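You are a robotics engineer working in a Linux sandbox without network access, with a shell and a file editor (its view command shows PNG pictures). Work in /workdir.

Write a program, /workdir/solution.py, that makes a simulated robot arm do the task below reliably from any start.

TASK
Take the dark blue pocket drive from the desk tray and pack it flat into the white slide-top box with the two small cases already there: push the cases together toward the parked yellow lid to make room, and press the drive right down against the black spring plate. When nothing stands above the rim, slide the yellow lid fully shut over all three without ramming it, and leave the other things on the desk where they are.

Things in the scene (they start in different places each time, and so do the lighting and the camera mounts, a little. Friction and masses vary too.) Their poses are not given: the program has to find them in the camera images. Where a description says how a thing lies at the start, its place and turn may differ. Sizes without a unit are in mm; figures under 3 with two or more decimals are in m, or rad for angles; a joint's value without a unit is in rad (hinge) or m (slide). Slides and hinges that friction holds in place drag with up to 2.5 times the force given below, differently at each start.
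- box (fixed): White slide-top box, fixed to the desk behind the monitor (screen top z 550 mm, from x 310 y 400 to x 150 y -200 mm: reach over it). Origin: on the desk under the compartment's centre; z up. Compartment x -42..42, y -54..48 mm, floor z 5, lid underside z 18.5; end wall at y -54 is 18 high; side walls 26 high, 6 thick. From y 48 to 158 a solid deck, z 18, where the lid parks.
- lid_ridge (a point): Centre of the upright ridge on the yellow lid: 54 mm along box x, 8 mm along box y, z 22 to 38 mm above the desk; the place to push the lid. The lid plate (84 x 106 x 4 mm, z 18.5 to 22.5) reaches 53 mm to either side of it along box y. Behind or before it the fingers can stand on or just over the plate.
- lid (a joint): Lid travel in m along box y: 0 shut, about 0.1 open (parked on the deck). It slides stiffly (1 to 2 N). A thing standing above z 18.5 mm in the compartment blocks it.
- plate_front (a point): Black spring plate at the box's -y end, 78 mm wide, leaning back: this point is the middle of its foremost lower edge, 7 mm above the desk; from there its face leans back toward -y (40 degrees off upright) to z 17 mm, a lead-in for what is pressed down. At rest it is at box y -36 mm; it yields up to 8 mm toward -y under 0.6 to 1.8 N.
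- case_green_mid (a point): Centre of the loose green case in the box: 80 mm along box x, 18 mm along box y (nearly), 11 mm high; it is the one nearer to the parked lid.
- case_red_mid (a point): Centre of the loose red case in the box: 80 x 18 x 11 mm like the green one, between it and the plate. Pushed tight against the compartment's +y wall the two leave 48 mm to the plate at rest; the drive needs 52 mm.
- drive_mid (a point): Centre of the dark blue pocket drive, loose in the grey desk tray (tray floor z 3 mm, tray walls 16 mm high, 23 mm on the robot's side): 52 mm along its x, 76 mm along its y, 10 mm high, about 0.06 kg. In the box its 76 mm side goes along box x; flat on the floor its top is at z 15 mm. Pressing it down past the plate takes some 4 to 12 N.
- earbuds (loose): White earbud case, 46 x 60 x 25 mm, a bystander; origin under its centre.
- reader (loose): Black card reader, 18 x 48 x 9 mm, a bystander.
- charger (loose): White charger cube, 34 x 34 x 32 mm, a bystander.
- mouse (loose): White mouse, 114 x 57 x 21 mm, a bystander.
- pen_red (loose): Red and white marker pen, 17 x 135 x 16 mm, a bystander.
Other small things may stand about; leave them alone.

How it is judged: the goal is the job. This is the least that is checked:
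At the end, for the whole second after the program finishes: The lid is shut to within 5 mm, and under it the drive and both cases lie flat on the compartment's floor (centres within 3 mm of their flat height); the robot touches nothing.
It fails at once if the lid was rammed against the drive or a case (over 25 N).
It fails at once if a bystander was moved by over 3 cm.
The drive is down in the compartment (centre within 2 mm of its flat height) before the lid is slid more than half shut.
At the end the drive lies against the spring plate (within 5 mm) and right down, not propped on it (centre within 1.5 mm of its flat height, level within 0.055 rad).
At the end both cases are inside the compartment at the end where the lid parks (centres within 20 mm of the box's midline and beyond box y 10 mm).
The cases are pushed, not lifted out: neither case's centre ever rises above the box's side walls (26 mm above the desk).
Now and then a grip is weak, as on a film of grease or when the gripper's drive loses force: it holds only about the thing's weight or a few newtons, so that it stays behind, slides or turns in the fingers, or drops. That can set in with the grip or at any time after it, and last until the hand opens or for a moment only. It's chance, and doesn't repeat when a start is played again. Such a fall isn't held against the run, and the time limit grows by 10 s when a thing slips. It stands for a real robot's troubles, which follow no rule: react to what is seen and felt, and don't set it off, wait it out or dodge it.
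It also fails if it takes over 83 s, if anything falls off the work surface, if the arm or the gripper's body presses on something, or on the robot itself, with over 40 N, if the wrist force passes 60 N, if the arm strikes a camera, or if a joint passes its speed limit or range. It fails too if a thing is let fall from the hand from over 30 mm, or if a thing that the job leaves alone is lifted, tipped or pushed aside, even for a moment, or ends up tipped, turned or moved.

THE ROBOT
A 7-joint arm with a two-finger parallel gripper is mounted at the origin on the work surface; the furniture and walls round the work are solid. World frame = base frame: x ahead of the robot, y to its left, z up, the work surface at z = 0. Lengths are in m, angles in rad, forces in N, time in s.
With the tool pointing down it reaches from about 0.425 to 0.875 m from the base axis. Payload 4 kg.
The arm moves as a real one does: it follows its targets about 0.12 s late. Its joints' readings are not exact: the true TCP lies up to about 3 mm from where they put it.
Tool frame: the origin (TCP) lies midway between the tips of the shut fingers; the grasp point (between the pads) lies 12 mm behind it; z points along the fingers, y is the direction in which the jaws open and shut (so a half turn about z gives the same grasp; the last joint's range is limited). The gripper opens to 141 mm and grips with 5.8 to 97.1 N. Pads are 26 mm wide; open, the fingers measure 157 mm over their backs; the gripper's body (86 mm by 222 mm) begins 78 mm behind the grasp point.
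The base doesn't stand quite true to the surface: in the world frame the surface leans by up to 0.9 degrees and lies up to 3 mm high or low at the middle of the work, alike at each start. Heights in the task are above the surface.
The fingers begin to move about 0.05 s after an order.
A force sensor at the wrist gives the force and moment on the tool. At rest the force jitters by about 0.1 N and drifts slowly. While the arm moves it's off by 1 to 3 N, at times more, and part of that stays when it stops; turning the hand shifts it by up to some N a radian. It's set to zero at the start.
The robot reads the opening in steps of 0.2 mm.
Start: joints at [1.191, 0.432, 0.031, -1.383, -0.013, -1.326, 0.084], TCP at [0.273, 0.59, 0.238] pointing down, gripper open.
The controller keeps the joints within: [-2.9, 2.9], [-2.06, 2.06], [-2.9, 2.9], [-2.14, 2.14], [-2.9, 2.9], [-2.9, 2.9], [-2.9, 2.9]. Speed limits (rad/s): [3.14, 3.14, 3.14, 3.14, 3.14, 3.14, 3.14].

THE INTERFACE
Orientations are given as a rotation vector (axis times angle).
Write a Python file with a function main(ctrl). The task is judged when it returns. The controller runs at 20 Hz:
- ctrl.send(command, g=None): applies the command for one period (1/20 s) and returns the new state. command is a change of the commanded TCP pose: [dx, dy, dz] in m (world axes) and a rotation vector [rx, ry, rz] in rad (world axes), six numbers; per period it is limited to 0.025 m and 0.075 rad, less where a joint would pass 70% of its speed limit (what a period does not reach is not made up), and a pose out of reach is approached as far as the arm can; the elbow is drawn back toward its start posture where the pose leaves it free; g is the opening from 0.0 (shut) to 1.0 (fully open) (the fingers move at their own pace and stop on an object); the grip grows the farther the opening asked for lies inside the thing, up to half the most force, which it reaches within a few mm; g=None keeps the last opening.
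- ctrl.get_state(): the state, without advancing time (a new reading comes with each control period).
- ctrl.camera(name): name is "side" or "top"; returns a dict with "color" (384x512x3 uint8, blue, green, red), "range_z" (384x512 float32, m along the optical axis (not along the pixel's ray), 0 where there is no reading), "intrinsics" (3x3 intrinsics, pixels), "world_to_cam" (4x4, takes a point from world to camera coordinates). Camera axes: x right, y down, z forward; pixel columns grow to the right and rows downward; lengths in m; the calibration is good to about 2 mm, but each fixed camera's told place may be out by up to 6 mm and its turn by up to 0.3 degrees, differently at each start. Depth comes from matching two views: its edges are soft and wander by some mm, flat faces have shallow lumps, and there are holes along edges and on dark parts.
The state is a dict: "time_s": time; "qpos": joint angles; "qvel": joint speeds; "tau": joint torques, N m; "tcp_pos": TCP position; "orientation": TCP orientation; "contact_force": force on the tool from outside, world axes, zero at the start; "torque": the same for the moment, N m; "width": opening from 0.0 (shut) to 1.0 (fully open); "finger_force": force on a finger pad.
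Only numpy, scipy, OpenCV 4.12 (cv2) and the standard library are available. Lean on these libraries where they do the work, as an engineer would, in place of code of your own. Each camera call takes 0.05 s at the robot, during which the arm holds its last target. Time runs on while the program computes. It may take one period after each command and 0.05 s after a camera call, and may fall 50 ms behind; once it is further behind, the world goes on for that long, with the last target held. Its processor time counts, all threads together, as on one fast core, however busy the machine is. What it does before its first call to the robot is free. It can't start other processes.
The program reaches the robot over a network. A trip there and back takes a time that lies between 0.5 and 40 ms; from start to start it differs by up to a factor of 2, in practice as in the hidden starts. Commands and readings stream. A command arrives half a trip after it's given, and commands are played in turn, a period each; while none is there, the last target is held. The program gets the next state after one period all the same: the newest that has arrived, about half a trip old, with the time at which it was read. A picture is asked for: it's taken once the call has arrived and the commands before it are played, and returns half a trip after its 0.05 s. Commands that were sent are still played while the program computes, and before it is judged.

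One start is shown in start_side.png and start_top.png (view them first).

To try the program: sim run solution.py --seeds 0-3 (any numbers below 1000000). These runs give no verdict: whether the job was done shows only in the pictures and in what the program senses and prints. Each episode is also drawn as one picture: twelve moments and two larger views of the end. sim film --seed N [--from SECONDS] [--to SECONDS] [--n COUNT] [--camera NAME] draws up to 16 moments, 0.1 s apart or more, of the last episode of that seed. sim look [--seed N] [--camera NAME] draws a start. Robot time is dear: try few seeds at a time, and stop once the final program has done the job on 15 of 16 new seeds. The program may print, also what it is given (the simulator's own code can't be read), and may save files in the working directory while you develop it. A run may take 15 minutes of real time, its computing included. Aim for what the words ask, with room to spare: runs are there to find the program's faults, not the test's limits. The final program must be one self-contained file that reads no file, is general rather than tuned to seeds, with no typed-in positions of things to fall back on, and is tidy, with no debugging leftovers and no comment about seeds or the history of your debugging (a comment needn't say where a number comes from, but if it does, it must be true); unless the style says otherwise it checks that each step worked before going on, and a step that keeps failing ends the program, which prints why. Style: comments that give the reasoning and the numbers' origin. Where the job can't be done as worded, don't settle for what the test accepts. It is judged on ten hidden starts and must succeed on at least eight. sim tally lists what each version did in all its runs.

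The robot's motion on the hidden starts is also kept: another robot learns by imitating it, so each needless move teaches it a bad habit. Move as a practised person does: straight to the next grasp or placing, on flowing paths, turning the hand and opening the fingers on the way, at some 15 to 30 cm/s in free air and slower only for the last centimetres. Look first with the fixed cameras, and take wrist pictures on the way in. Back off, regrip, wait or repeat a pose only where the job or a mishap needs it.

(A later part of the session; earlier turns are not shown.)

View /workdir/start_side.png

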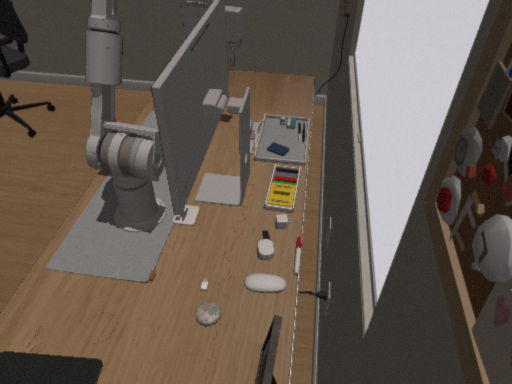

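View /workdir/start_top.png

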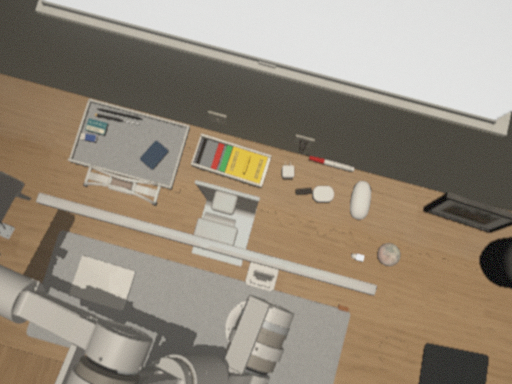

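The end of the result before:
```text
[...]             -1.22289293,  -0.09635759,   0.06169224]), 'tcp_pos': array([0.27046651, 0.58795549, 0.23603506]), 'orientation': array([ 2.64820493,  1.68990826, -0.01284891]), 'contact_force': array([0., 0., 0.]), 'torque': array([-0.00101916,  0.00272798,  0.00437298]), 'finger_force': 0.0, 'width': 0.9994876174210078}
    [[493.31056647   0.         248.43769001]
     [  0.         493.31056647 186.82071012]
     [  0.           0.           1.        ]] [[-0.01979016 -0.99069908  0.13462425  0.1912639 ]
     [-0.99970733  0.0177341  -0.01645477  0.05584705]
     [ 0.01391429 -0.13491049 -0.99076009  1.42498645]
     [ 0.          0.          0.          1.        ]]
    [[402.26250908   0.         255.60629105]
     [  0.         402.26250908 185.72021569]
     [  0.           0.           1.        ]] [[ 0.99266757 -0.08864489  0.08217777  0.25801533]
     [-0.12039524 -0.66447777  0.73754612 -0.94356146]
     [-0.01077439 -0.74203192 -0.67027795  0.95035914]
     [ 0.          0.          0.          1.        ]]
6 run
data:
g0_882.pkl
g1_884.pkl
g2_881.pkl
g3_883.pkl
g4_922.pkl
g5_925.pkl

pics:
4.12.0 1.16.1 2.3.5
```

```bash
cd /workdir; cat > dev/v1.py <<'E'
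import pickle,glob,cv2,numpy as np
fs=sorted(glob.glob('data/g*.pkl'))
def ortho(c,z,x0=0.25,x1=0.70,y0=-0.3,y1=0.6,res=0.001,img=None):
    # image up = +x, left = +y
    xs=np.arange(x1,x0,-res); ys=np.arange(y1,y0,-res)
    X,Y=np.meshgrid(xs,ys,indexing='ij')
    P=np.stack([X,Y,np.full_like(X,z),np.ones_like(X)],-1)@c['world_to_cam'].T
    uv=P[...,:3]@c['intrinsics'].T; uv=uv[...,:2]/uv[...,2:]
    return cv2.remap(c['color'] if img is None else img,uv[...,0].astype('f'),uv[...,1].astype('f'),cv2.INTER_CUBIC)
if __name__=='__main__':
  rows=[]
  for f in fs:
    d=pickle.load(open(f,'rb'))
    rows.append(ortho(d['top'][0],0.015))
  cv2.imwrite('pics/o.png',np.vstack([np.hstack(rows[i:i+2]) for i in (0,2,4)]))
E
python3 dev/v1.py; sim look --seed 1; sim look --seed 1 --camera wrist; ls pics
```

View /workdir/pics/o.png

```text
picture: /workdir/pics/look_1.png
look_1.png
o.png
refused: cameras: side, top
```

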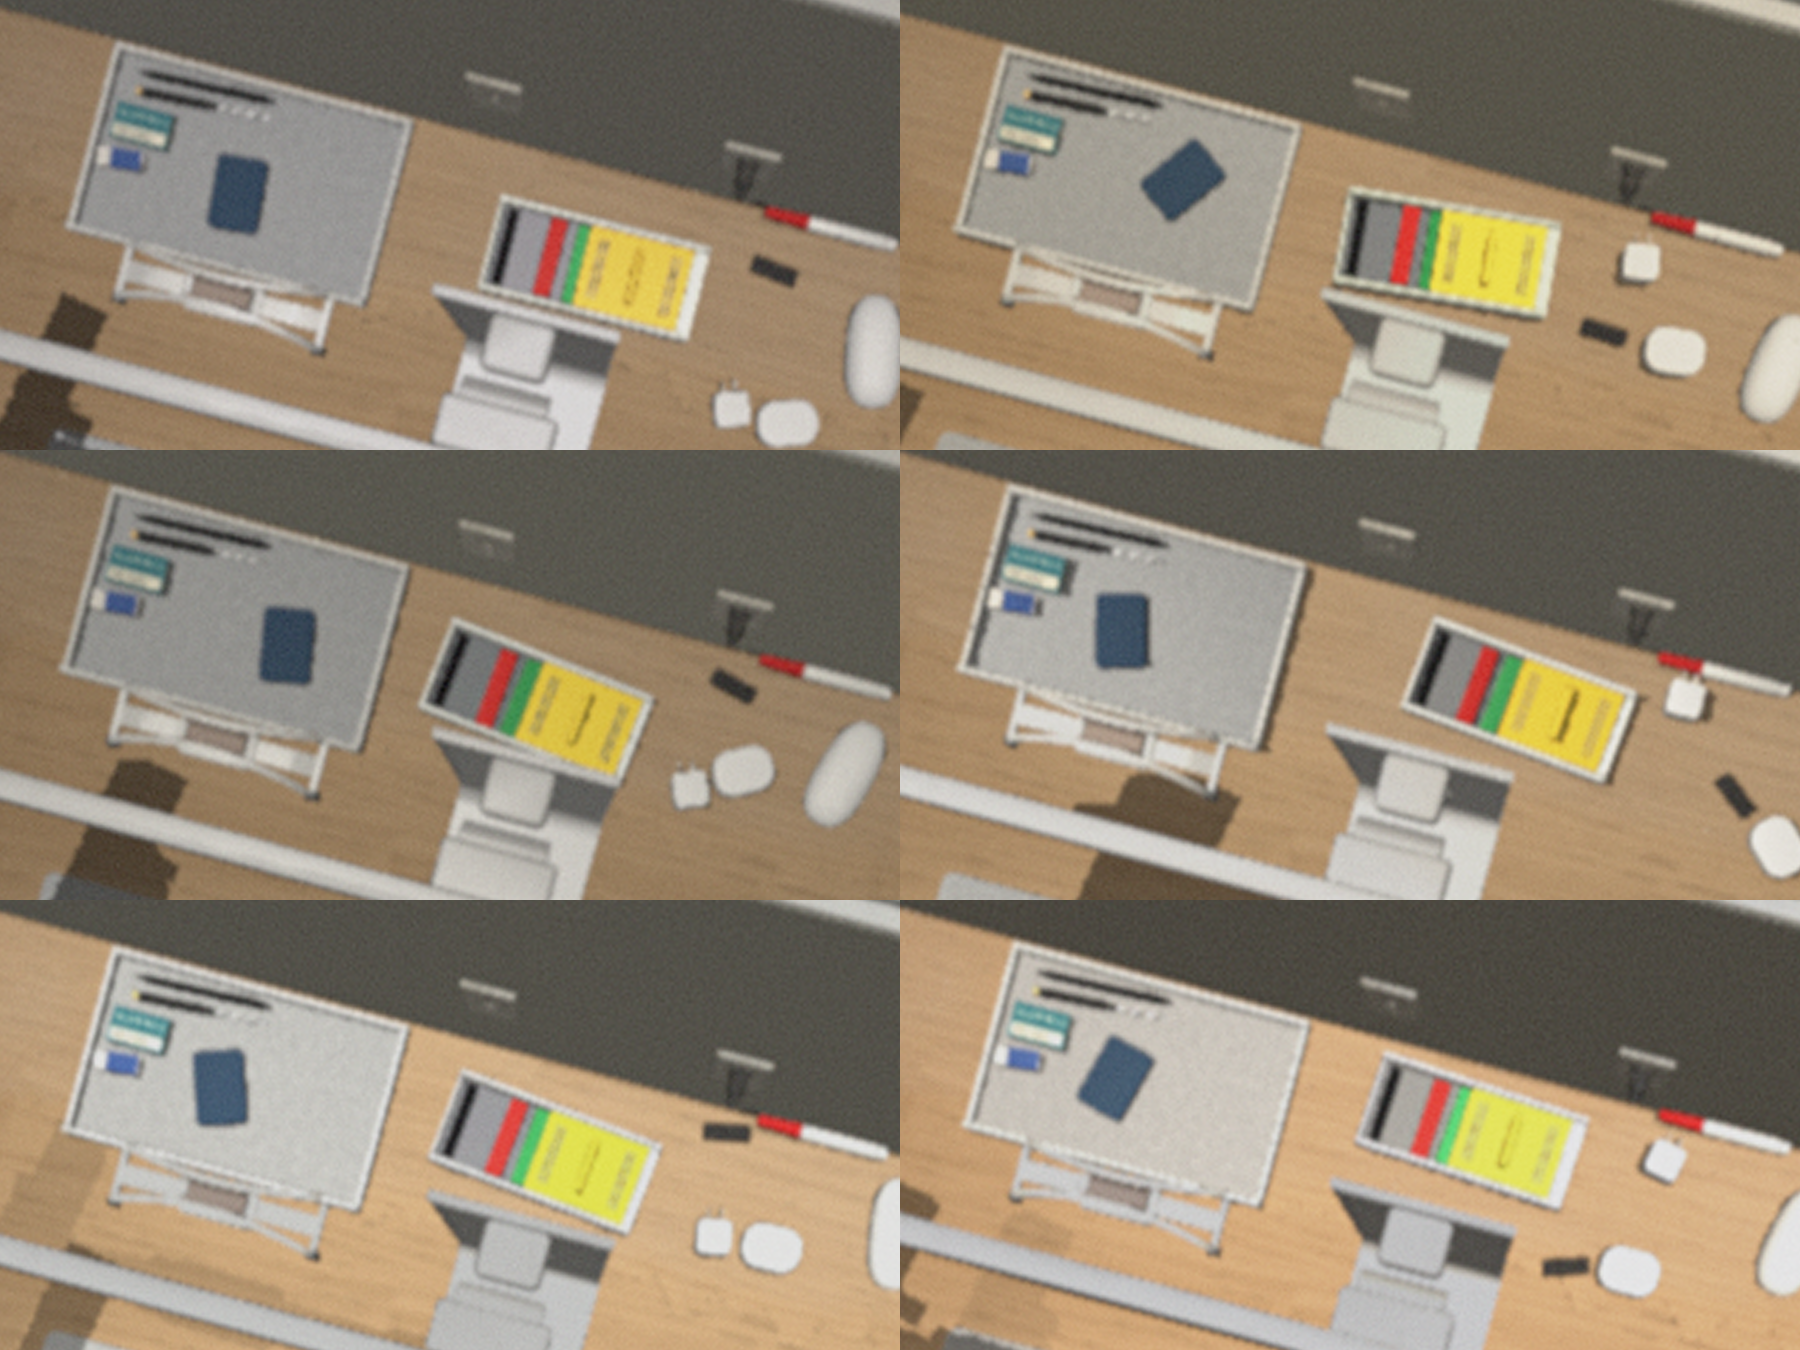

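```bash
cd /workdir; cat > dev/v2.py <<'E'
import pickle,glob,cv2,numpy as np
fs=sorted(glob.glob('data/g*.pkl'))
def cloud(c):
    z=c['range_z']; v,u=np.mgrid[:z.shape[0],:z.shape[1]]
    K=c['intrinsics']
    P=np.stack([(u-K[0,2])/K[0,0]*z,(v-K[1,2])/K[1,1]*z,z,np.ones_like(z)],-1)@np.linalg.inv(c['world_to_cam']).T
    return P[z>0][:,:3],c['color'][z>0]
if __name__=='__main__':
  d=pickle.load(open(fs[0],'rb'))
  P=np.vstack([cloud(c)[0] for n in ('top','side') for c in d[n]]);C=np.vstack([cloud(c)[1] for n in ('top','side') for c in d[n]])
  a=np.arctan2(160,600); n=np.array([np.cos(a),-np.sin(a)]); t=np.array([np.sin(a),np.cos(a)])
  U=P[:,:2]@n; V=P[:,:2]@t
  def plot(A,B,m,ar,br,s=1000):
    im=np.full((int((br[1]-br[0])*s),int((ar[1]-ar[0])*s),3),(90,0,60),np.uint8)
    i=((br[1]-B[m])*s).astype(int); j=((A[m]-ar[0])*s).astype(int)
    ok=(i>=0)&(i<im.shape[0])&(j>=0)&(j<im.shape[1]); im[i[ok],j[ok]]=np.clip(C[m][ok]*1.4,0,255)
    for x in np.arange(-1,1.5,.1):
        j=int((x-ar[0])*s); i=int((br[1]-x)*s)
        cv2.line(im,(j,0),(j,2000),(0,120,0)); cv2.putText(im,'%.1f'%x,(j,12),0,.4,(0,255,255))
        cv2.line(im,(0,i),(2000,i),(0,120,0)); cv2.putText(im,'%.1f'%x,(0,i),0,.4,(0,255,255))
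    return im
  a=plot(U,P[:,2],(V>-0.15)&(V<0.7),(-0.2,0.8),(-0.05,1.1),900)
  b=plot(-V,P[:,2],(U>0.15)&(U<0.5),(-0.8,0.3),(-0.05,1.1),900)
  cv2.imwrite('pics/o.png',np.hstack([a,b]))
  cv2.imwrite('pics/o2.png',cv2.resize(np.clip(d['side'][0]['color'][0:260,60:380]*1.4,0,255).astype('uint8'),None,fx=4,fy=4,interpolation=cv2.INTER_CUBIC))
E
python3 dev/v2.py
```

View /workdir/pics/o.png

View /workdir/pics/o2.png

View /workdir/pics/look_1.png

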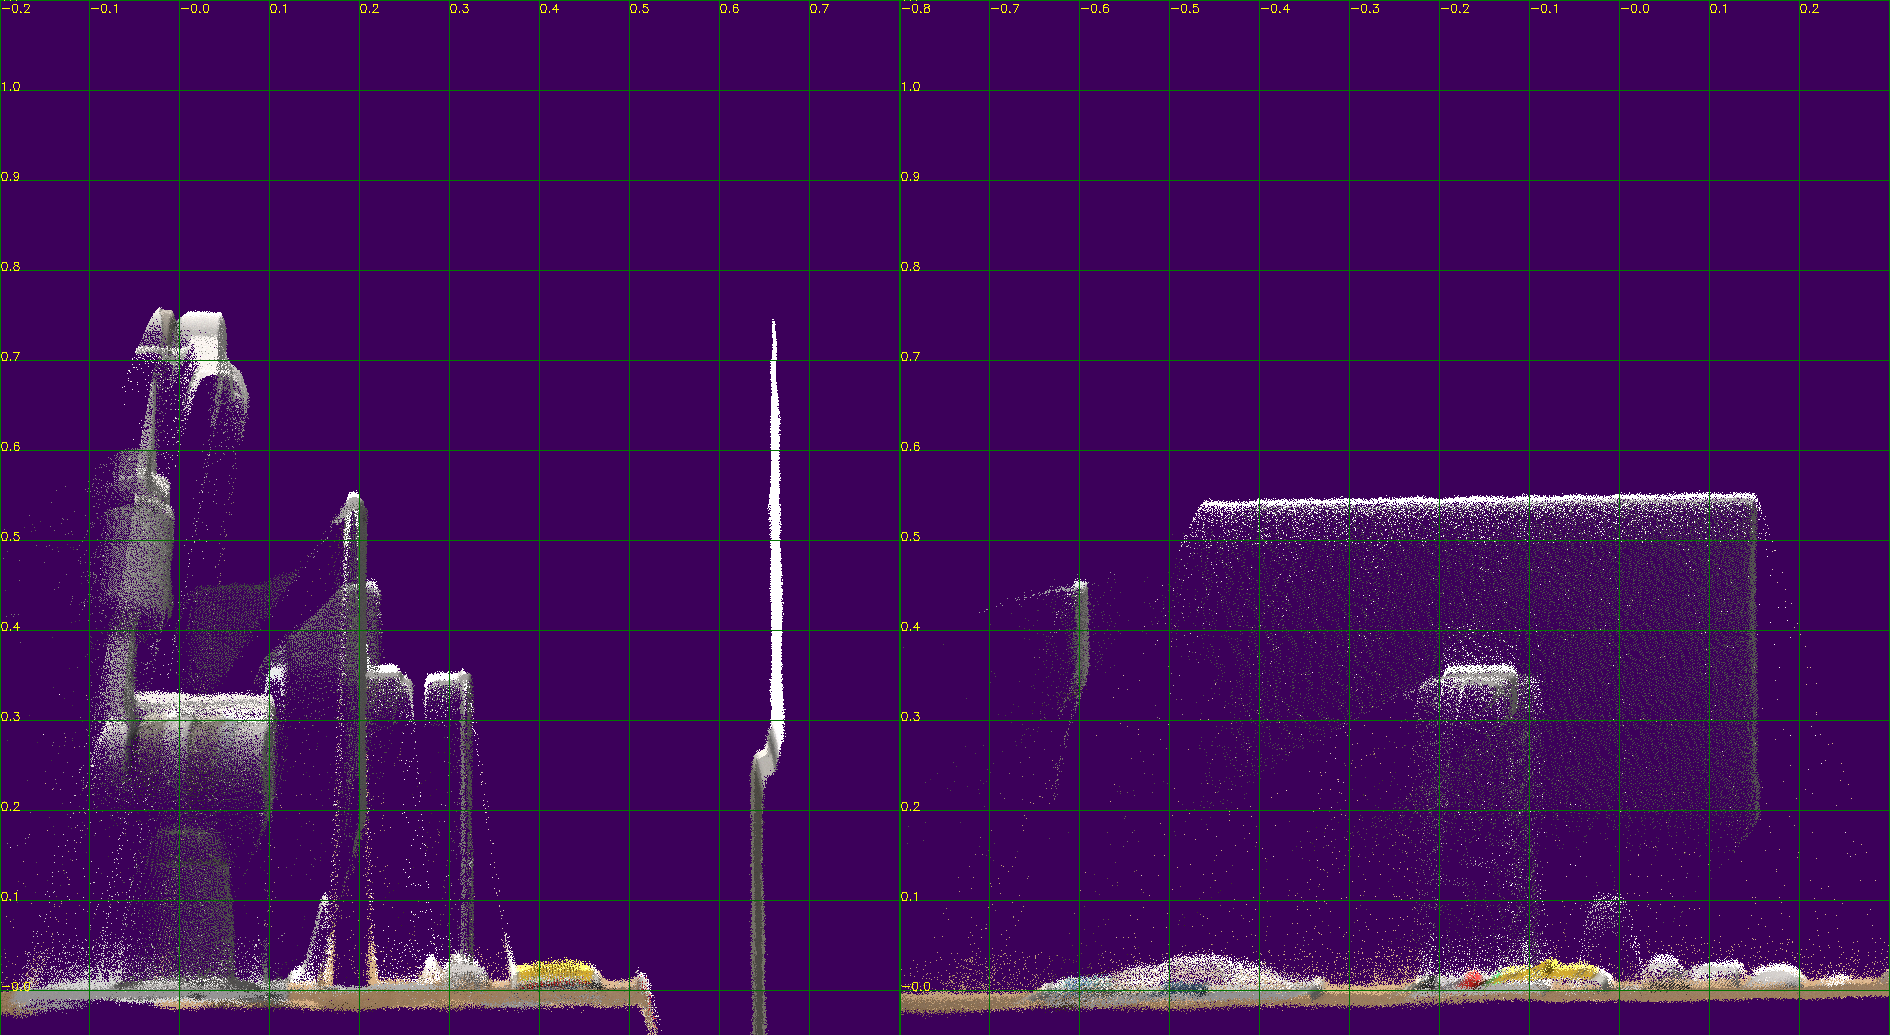

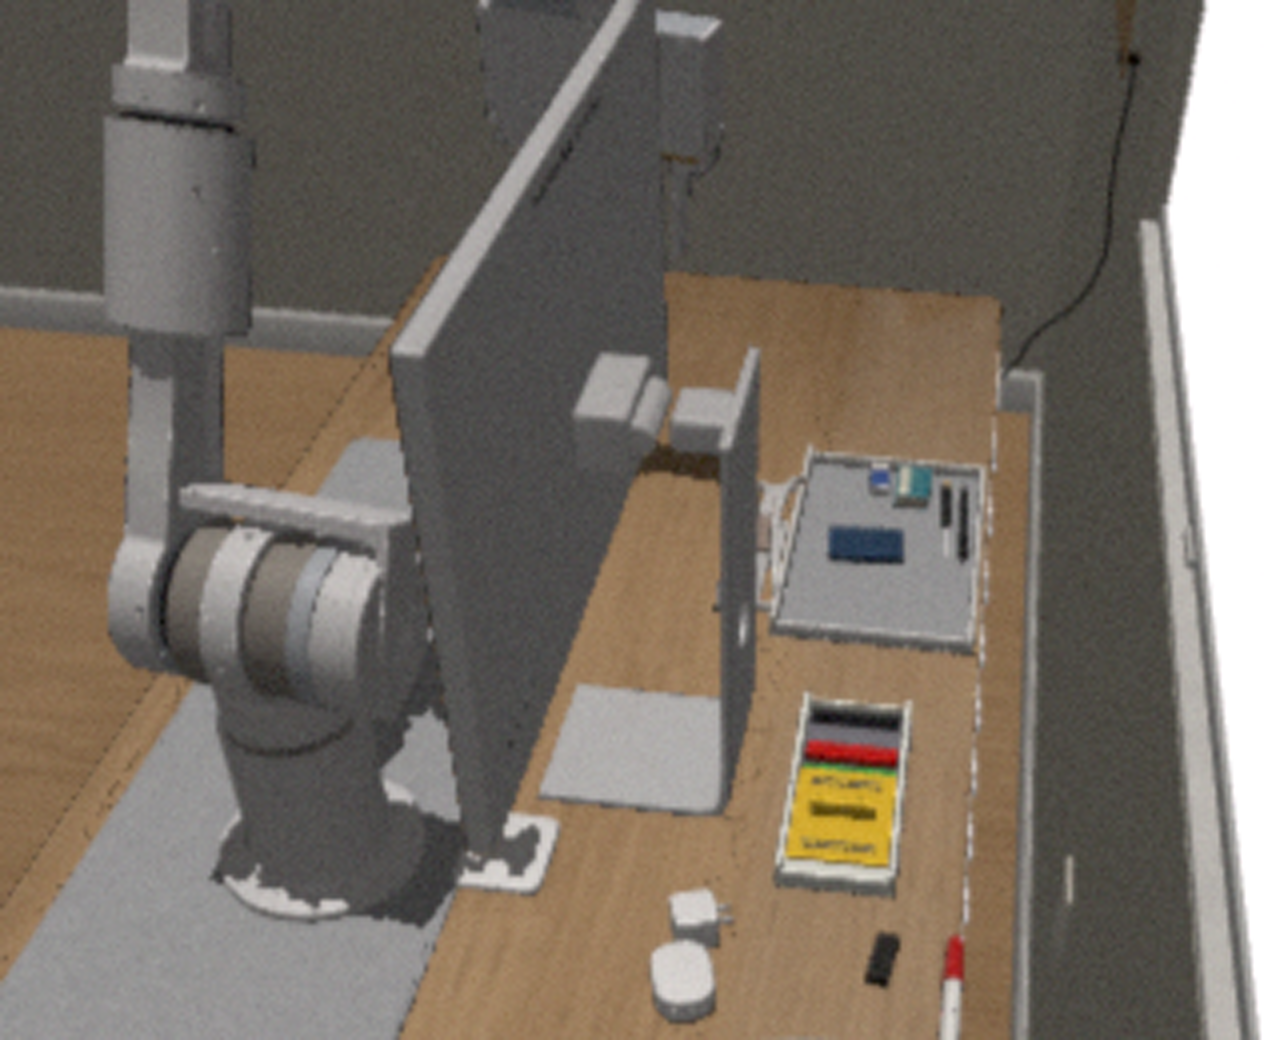

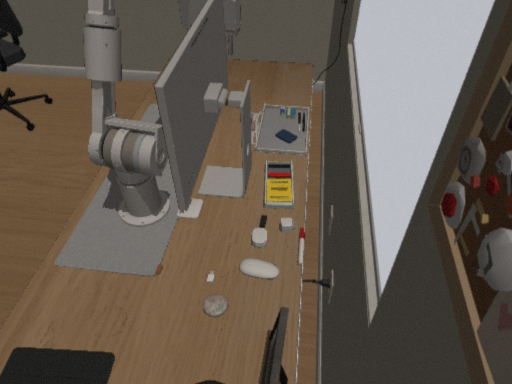

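```bash
cd /workdir; cat > dev/ex1.py <<'E'
import numpy as np, pickle, os
from scipy.spatial.transform import Rotation as R
a=np.arctan2(160,600); n=np.array([np.cos(a),-np.sin(a),0]); t=np.array([np.sin(a),np.cos(a),0])
def W(u,v,z): return u*n+v*t+[0,0,z]
def ori(az):
    y=np.array([np.cos(az),np.sin(az),0]); z=np.array([0,0,-1.]); return R.from_matrix(np.c_[np.cross(y,z),y,z])
def main(ctrl):
    s=ctrl.get_state(); log=[]; pics=[]
    st={'p':s['tcp_pos'].copy(),'r':R.from_rotvec(s['orientation'])}
    def snap():
        pics.append((ctrl.get_state(),ctrl.camera('top'),ctrl.camera('side')))
    def go(p,r,T,g=None):
        p0,r0=st['p'].copy(),st['r']; N=int(T*20); rv=(r*r0.inv()).as_rotvec()
        for i in range(1,N+11):
            k=min(1,i/N); k=k*k*(3-2*k)
            pp=p0+k*(p-p0); rr=R.from_rotvec(k*rv)*r0
            s=ctrl.send(np.r_[pp-st['p'],(rr*st['r'].inv()).as_rotvec()],g); st['p'],st['r']=pp,rr
            log.append((s,pp,rr.as_rotvec()))
        print(s['qpos'].round(3),(s['tcp_pos']-p).round(4),s['contact_force'].round(1),s['width'])
        snap()
    snap()
    go(W(.2,.66,.33),ori(np.radians(-50)),1.5,.5)
    go(W(.42,.52,.30),ori(np.radians(-105)),2)
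    go(W(.43,.50,.15),ori(np.radians(-105)),1.5)
    go(W(.44,.30,.12),ori(np.radians(-105)),2,.37)
    go(W(.44,.18,.12),ori(np.radians(-105)),1.5,0)
    go(W(.45,.07,.12),ori(np.radians(-105)),1.5,0)
    pickle.dump((log,pics),open('/workdir/data/ex1.pkl','wb'))
E
sim run dev/ex1.py --seeds 0; ls pics
cat > dev/v3.py <<'E'
import pickle,cv2,numpy as np,sys
log,pics=pickle.load(open(sys.argv[1],'rb'))
pics=pics[1:]
im=[np.vstack([p[1]['color'],p[2]['color']]) for p in pics]
cv2.imwrite('pics/o.png',np.vstack([np.hstack(im[:3]),np.hstack(im[3:6])]))
E
python3 dev/v3.py data/ex1.pkl
```

View /workdir/pics/o.png

```text
seed 0: ran (15.41 s)
  peaks (forces smoothed over 0.04 s; joint_speed as a share of its limit): {'wrist_N': 1.47, 'joint_speed': 0.12}
  printed:
    [ 1.083  0.498  0.008 -1.073 -0.01  -1.566  0.39 ] [0.0022 0.0027 0.0019] [ 1.5 -0.4 -0.6] 0.4997438087105039
    [ 0.775  0.483 -0.111 -1.177  0.043 -1.484  0.932] [0.0028 0.0033 0.0007] [ 3.  -3.6 -0.3] 0.4997438087105039
    [ 0.712  0.526 -0.052 -1.453  0.02  -1.165  0.919] [0.0021 0.0021 0.0014] [ 2.8 -3.5  0.1] 0.4997438087105039
    [ 0.518  0.341 -0.105 -1.817  0.034 -0.983  0.661] [0.0021 0.002  0.0025] [ 3.3 -3.6  0.1] 0.3699402220324509
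    [ 0.371  0.251 -0.158 -1.945  0.04  -0.945  0.456] [0.0019 0.0014 0.0025] [ 3.3 -3.6  0. ] 0.0032450896669513236
    [ 0.202  0.227 -0.222 -1.982  0.054 -0.933  0.214] [0.0021 0.0021 0.0025] [ 3.  -3.6  0. ] 0.0032450896669513236
seed 0 drawn, picture: /workdir/pics/film_7_0.png
1 run
film_7_0.png
look_1.png
o.png
o2.png
```

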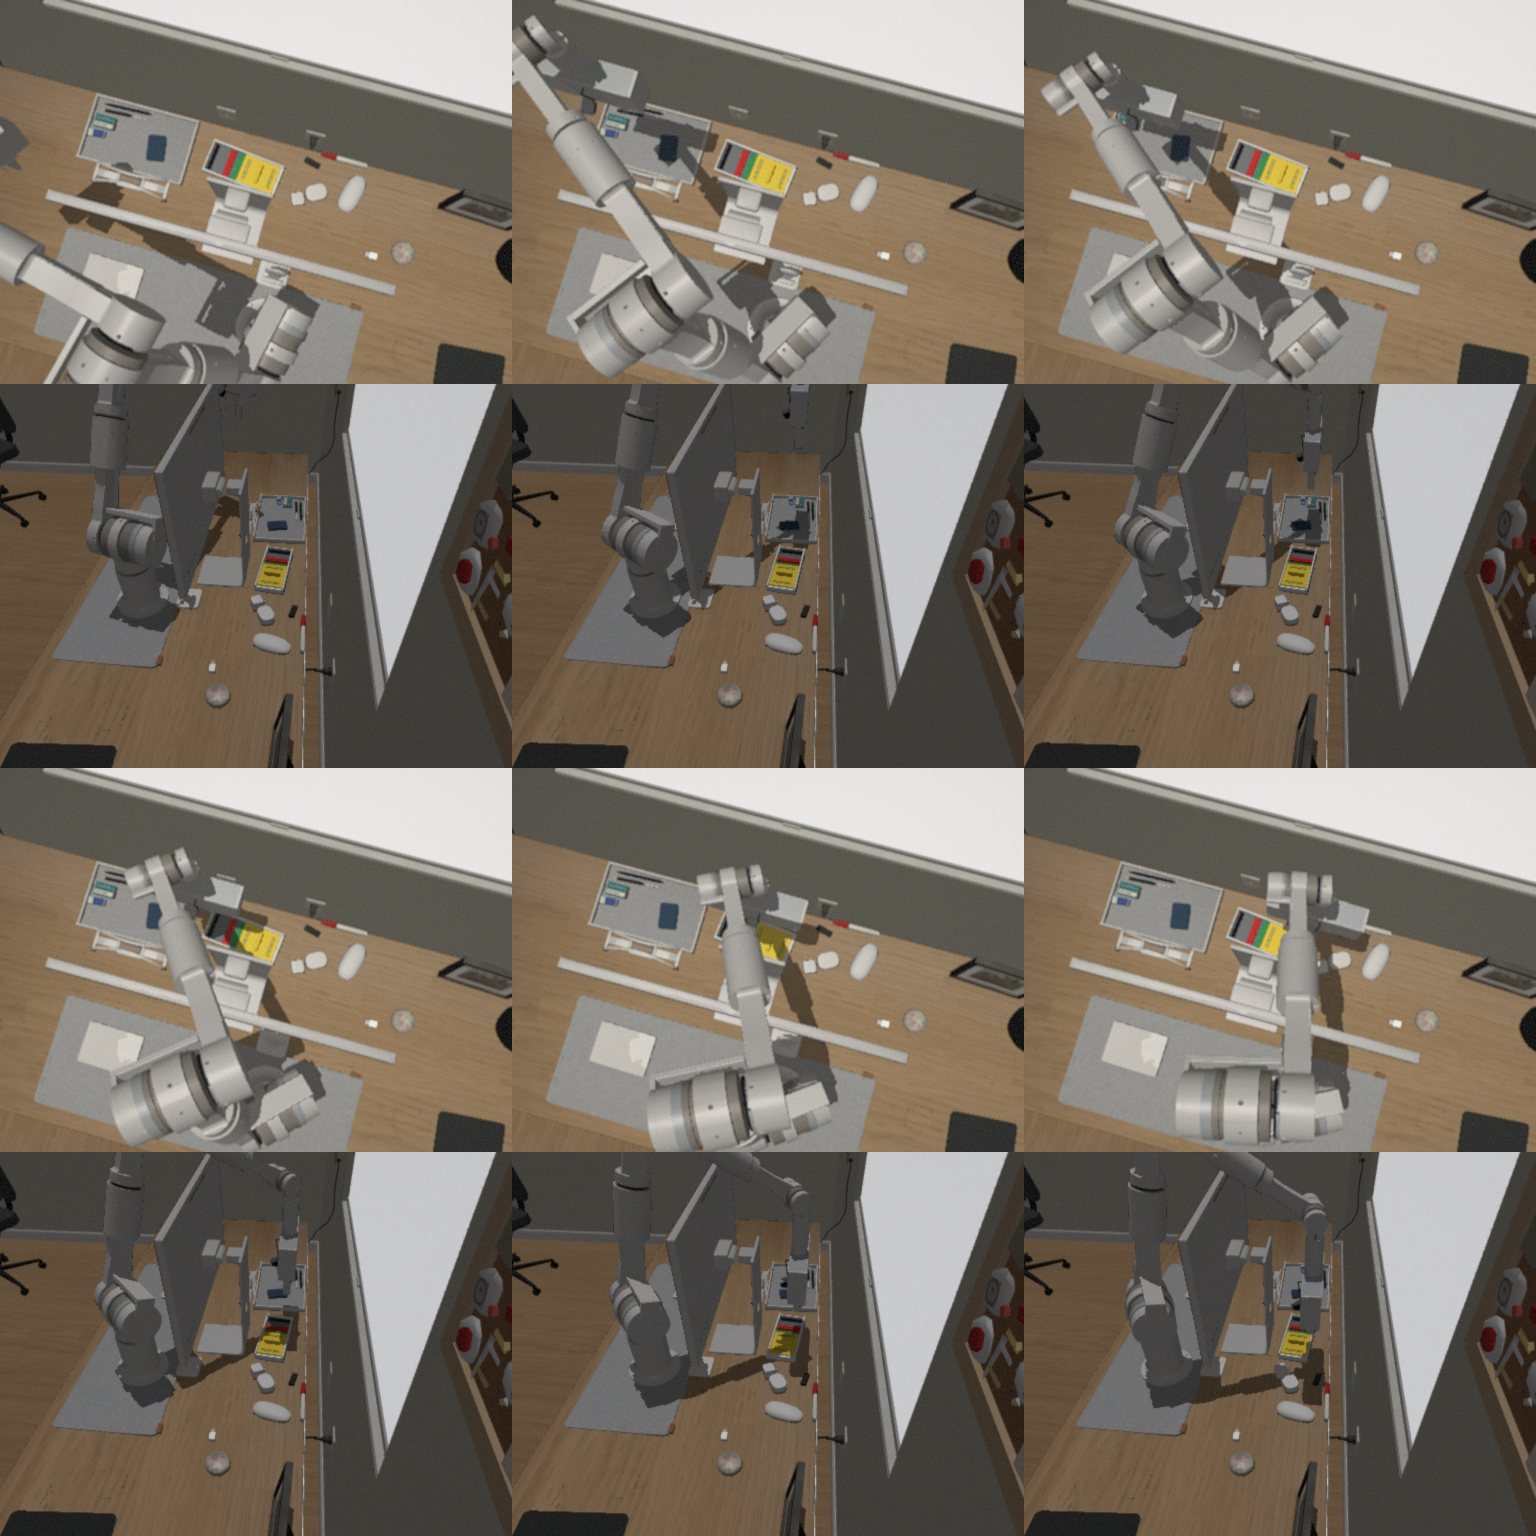

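```bash
cd /workdir; cat > dev/kin.py <<'E'
import pickle,numpy as np,cv2,sys
from scipy.spatial.transform import Rotation as R
from scipy.optimize import least_squares
sys.path.insert(0,'dev')
from v2 import cloud
log,pics=pickle.load(open('data/ex1.pkl','rb'))
def fk(q,p):
    r=R.identity(); x=np.array([0,0,p[0]]); pts=[x]
    r=R.from_euler('ZYZ',q[:3]); x=x+r.apply([0,0,p[1]]); pts.append(x)
    r=r*R.from_euler('YZ',[-q[3],q[4]]); x=x+r.apply([0,0,p[2]]); pts.append(x)
    r=r*R.from_euler('YZ',[-q[5],q[6]]); x=x+r.apply([0,0,p[3]]); pts.append(x)
    return np.array(pts),r
if __name__=='__main__':
  S=[l[0] for l in log[::5]]
  f=least_squares(lambda p:np.ravel([fk(s['qpos'],p)[0][-1]-s['tcp_pos'] for s in S]),[.3,.45,.48,.35]); print(f.x,abs(f.fun).max())
  print([(fk(s['qpos'],f.x)[1].inv()*R.from_rotvec(s['orientation'])).as_rotvec().round(3) for s in S[::10]])
  for l in log[:14]: print(l[0]['time_s'],(l[0]['tcp_pos']-l[1]).round(4),l[0]['contact_force'].round(2))
  for l in log[36:96:2]: print(round(l[0]['time_s'],2),(l[0]['tcp_pos']-l[1]).round(4),(R.from_rotvec(l[0]['orientation'])*R.from_rotvec(l[2]).inv()).as_rotvec().round(4),l[0]['contact_force'].round(2),l[0]['torque'].round(3))
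  print([round(l[0]['width'],3) for l in log[:30]])
  # radius profile
  for k in (3,4,5,6):
    s=pics[k][0]; pts,_=fk(s['qpos'],f.x)
    P=np.vstack([cloud(c)[0] for c in pics[k][1:]])
    d=pts[2]-pts[1]; L=np.linalg.norm(d); d/=L
    a=(P-pts[1])@d; rr=np.linalg.norm(P-pts[1]-a[:,None]*d,axis=1)
    print(k,[ (round(x,2),round(float(np.median(rr[(abs(a-x)<.01)&(rr<.075)])),3)) for x in np.arange(0.04,L,.04).tolist()])
  im=[cv2.resize(np.clip(p[2]['color'][0:230,200:350]*1.6,0,255).astype('uint8'),None,fx=4,fy=4,interpolation=cv2.INTER_CUBIC) for p in pics[4:7]]
  cv2.imwrite('pics/o.png',np.hstack(im))
E
python3 dev/kin.py
```

View /workdir/pics/o.png

View /workdir/pics/film_7_0.png

```text
[5.63218423 0.51074806 0.42386975 5.75346839] 0.08945823454421664
[array([-0.   ,  0.   , -3.142]), array([ 0.   , -0.   , -3.142]), array([0.   , 0.   , 3.142]), array([-0.   , -0.   ,  3.142]), array([0.   , 0.   , 3.142]), array([-0.   , -0.   ,  3.142])]
0.2 [-0.0003 -0.     -0.0003] [-0.08 -0.03 -0.06]
0.25 [-0.0012  0.     -0.0012] [-0.06 -0.14 -0.04]
0.3 [-0.0025  0.     -0.0026] [ 0.05 -0.22 -0.02]
0.35 [-0.0045  0.0001 -0.0043] [-0.24  0.19 -0.6 ]
0.4 [-0.0063  0.0002 -0.0052] [-0.74 -0.77 -0.14]
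0.45 [-0.0078  0.0011 -0.0056] [-0.01  0.08 -0.2 ]
0.5 [-0.0094  0.0019 -0.0057] [-0.14 -0.06 -0.27]
0.55 [-0.011   0.0027 -0.0056] [-0.16  0.23 -0.96]
0.6 [-0.0124  0.0035 -0.0054] [-2.33  0.33  0.07]
0.65 [-0.0123  0.0037 -0.0057] [-0.39  0.97  0.21]
0.7 [-0.0116  0.0032 -0.0065] [-0.38 -0.19 -0.14]
0.75 [-0.011   0.0027 -0.0073] [-0.68 -0.53  0.22]
0.8 [-0.0105  0.0024 -0.0081] [-0.01  0.09 -0.54]
0.85 [-0.0101  0.0021 -0.0088] [ 0.6  -0.74 -0.07]
2.0 [0.002  0.0024 0.0021] [ 0.001  -0.0074  0.0017] [ 1.65 -0.53 -0.21] [-0.036 -0.047 -0.032]
2.1 [0.0021 0.0026 0.002 ] [ 0.0009 -0.0076  0.002 ] [ 1.55 -0.49 -0.24] [-0.039 -0.05  -0.014]
2.36 [0.0022 0.0033 0.0018] [ 0.0008 -0.0078  0.0038] [ 1.44 -0.32 -0.42] [-0.023 -0.047 -0.011]
2.46 [-0.0001  0.0059  0.0023] [ 0.0008 -0.0077  0.016 ] [ 1.37 -0.18 -0.14] [-0.008 -0.024 -0.011]
2.56 [-0.0042  0.0094  0.0025] [-0.0004 -0.0071  0.0338] [ 1.52 -0.27  0.06] [-0.019 -0.038 -0.013]
2.66 [-0.0091  0.0135  0.0031] [-0.0012 -0.0075  0.0536] [ 1.37 -0.23 -0.13] [-0.001 -0.024 -0.02 ]
2.76 [-0.0134  0.0175  0.0039] [-0.     -0.0073  0.0705] [ 1.03  1.05 -0.65] [ 0.065  0.066 -0.016]
2.86 [-0.013   0.018   0.0045] [-0.0008 -0.0087  0.0778] [ 1.66 -0.99  0.22] [-0.034 -0.031 -0.019]
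2.96 [-0.0134  0.0189  0.005 ] [-0.001  -0.0087  0.0846] [ 1.55 -0.72  0.39] [-0.035 -0.035 -0.021]
3.06 [-0.0142  0.0199  0.0053] [-0.0015 -0.0087  0.0909] [ 2.3  -0.86  0.68] [-0.039 -0.073 -0.03 ]
3.16 [-0.015   0.0209  0.0055] [-0.002  -0.0086  0.096 ] [ 1.81 -1.18 -0.46] [-0.045 -0.06  -0.025]
3.26 [-0.0156  0.0216  0.0057] [-0.0025 -0.0085  0.0995] [ 2.78 -1.18  0.12] [-0.051 -0.066 -0.011]
3.36 [-0.0157  0.0218  0.0057] [-0.0031 -0.0083  0.101 ] [ 2.3  -2.42 -0.37] [-0.066 -0.066 -0.014]
3.46 [-0.0153  0.0213  0.0057] [-0.0037 -0.0081  0.1   ] [ 2.61 -1.58  0.19] [-0.064 -0.068 -0.028]
3.56 [-0.014   0.0199  0.0059] [-0.0039 -0.008   0.0958] [ 3.22 -3.17 -0.6 ] [-0.081 -0.067 -0.029]
3.66 [-0.0116  0.0171  0.0067] [-0.0034 -0.0088  0.0877] [ 2.44 -2.63 -0.75] [-0.086 -0.109 -0.028]
3.76 [-0.0107  0.0151  0.0082] [-0.003  -0.0096  0.081 ] [ 3.23 -2.89  0.41] [-0.115 -0.091 -0.03 ]
3.86 [-0.0094  0.0134  0.0092] [-0.0018 -0.0108  0.0729] [ 3.35 -3.04  0.05] [-0.146 -0.112 -0.034]
3.96 [-0.0076  0.0111  0.0091] [-0.002  -0.0108  0.0625] [ 3.   -2.83 -0.13] [-0.145 -0.115 -0.037]
4.06 [-0.0058  0.0089  0.0077] [-0.0033 -0.0095  0.0508] [ 3.44 -3.85  0.68] [-0.167 -0.135 -0.035]
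4.16 [-0.0043  0.0072  0.0054] [-0.0049 -0.007   0.0386] [ 3.37 -4.55 -0.36] [-0.145 -0.107 -0.04 ]
4.26 [-0.002   0.0047  0.0036] [-0.0064 -0.0054  0.0237] [ 3.5  -4.11  0.08] [-0.148 -0.115 -0.054]
4.36 [0.001  0.0012 0.0025] [-0.0068 -0.0045  0.0061] [ 3.46 -4.5  -0.55] [-0.22  -0.152 -0.051]
4.46 [0.0018 0.0012 0.0021] [-0.0059 -0.0041  0.001 ] [ 3.23 -3.68 -0.06] [-0.127 -0.12  -0.044]
4.56 [0.002  0.0022 0.0016] [-0.0061 -0.0041  0.0014] [ 3.15 -3.4  -0.02] [-0.128 -0.108 -0.034]
4.66 [0.0023 0.0029 0.0012] [-0.0065 -0.0042  0.0021] [ 2.94 -3.75  0.01] [-0.138 -0.095 -0.036]
4.76 [0.0027 0.0033 0.0008] [-0.0068 -0.0044  0.0024] [ 3.1  -3.69 -0.06] [-0.138 -0.121 -0.046]
5.02 [0.0025 0.0026 0.0022] [-0.0063 -0.0052  0.0021] [ 2.95 -3.75 -0.16] [-0.151 -0.111 -0.045]
5.12 [0.0022 0.0029 0.006 ] [-0.0062 -0.0054  0.0021] [ 2.75 -3.68  0.21] [-0.143 -0.091 -0.05 ]
5.22 [0.0021 0.0035 0.0106] [-0.0057 -0.006   0.0021] [ 3.29 -3.96  0.75] [-0.131 -0.096 -0.039]
[0.999, 0.993, 0.959, 0.914, 0.866, 0.817, 0.766, 0.715, 0.665, 0.614, 0.564, 0.524, 0.508, 0.503, 0.501, 0.501, 0.5, 0.5, 0.5, 0.5, 0.5, 0.5, 0.5, 0.5, 0.5, 0.5, 0.5, 0.5, 0.5, 0.5]
3 [(0.04, nan), (0.08, nan), (0.12, nan), (0.16, nan), (0.2, nan), (0.24, nan), (0.28, nan), (0.32, nan), (0.36, nan), (0.4, nan)]
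4 [(0.04, nan), (0.08, nan), (0.12, nan), (0.16, nan), (0.2, nan), (0.24, nan), (0.28, nan), (0.32, nan), (0.36, nan), (0.4, nan)]
5 [(0.04, nan), (0.08, nan), (0.12, nan), (0.16, nan), (0.2, nan), (0.24, nan), (0.28, nan), (0.32, nan), (0.36, nan), (0.4, nan)]
6 [(0.04, nan), (0.08, nan), (0.12, nan), (0.16, nan), (0.2, nan), (0.24, nan), (0.28, nan), (0.32, nan), (0.36, nan), (0.4, nan)]
numpy/_core/fromnumeric.py:3860: RuntimeWarning: Mean of empty slice.
  return _methods._mean(a, axis=axis, dtype=dtype,
numpy/_core/_methods.py:144: RuntimeWarning: invalid value encountered in scalar divide
  ret = ret.dtype.type(ret / rcount)
```

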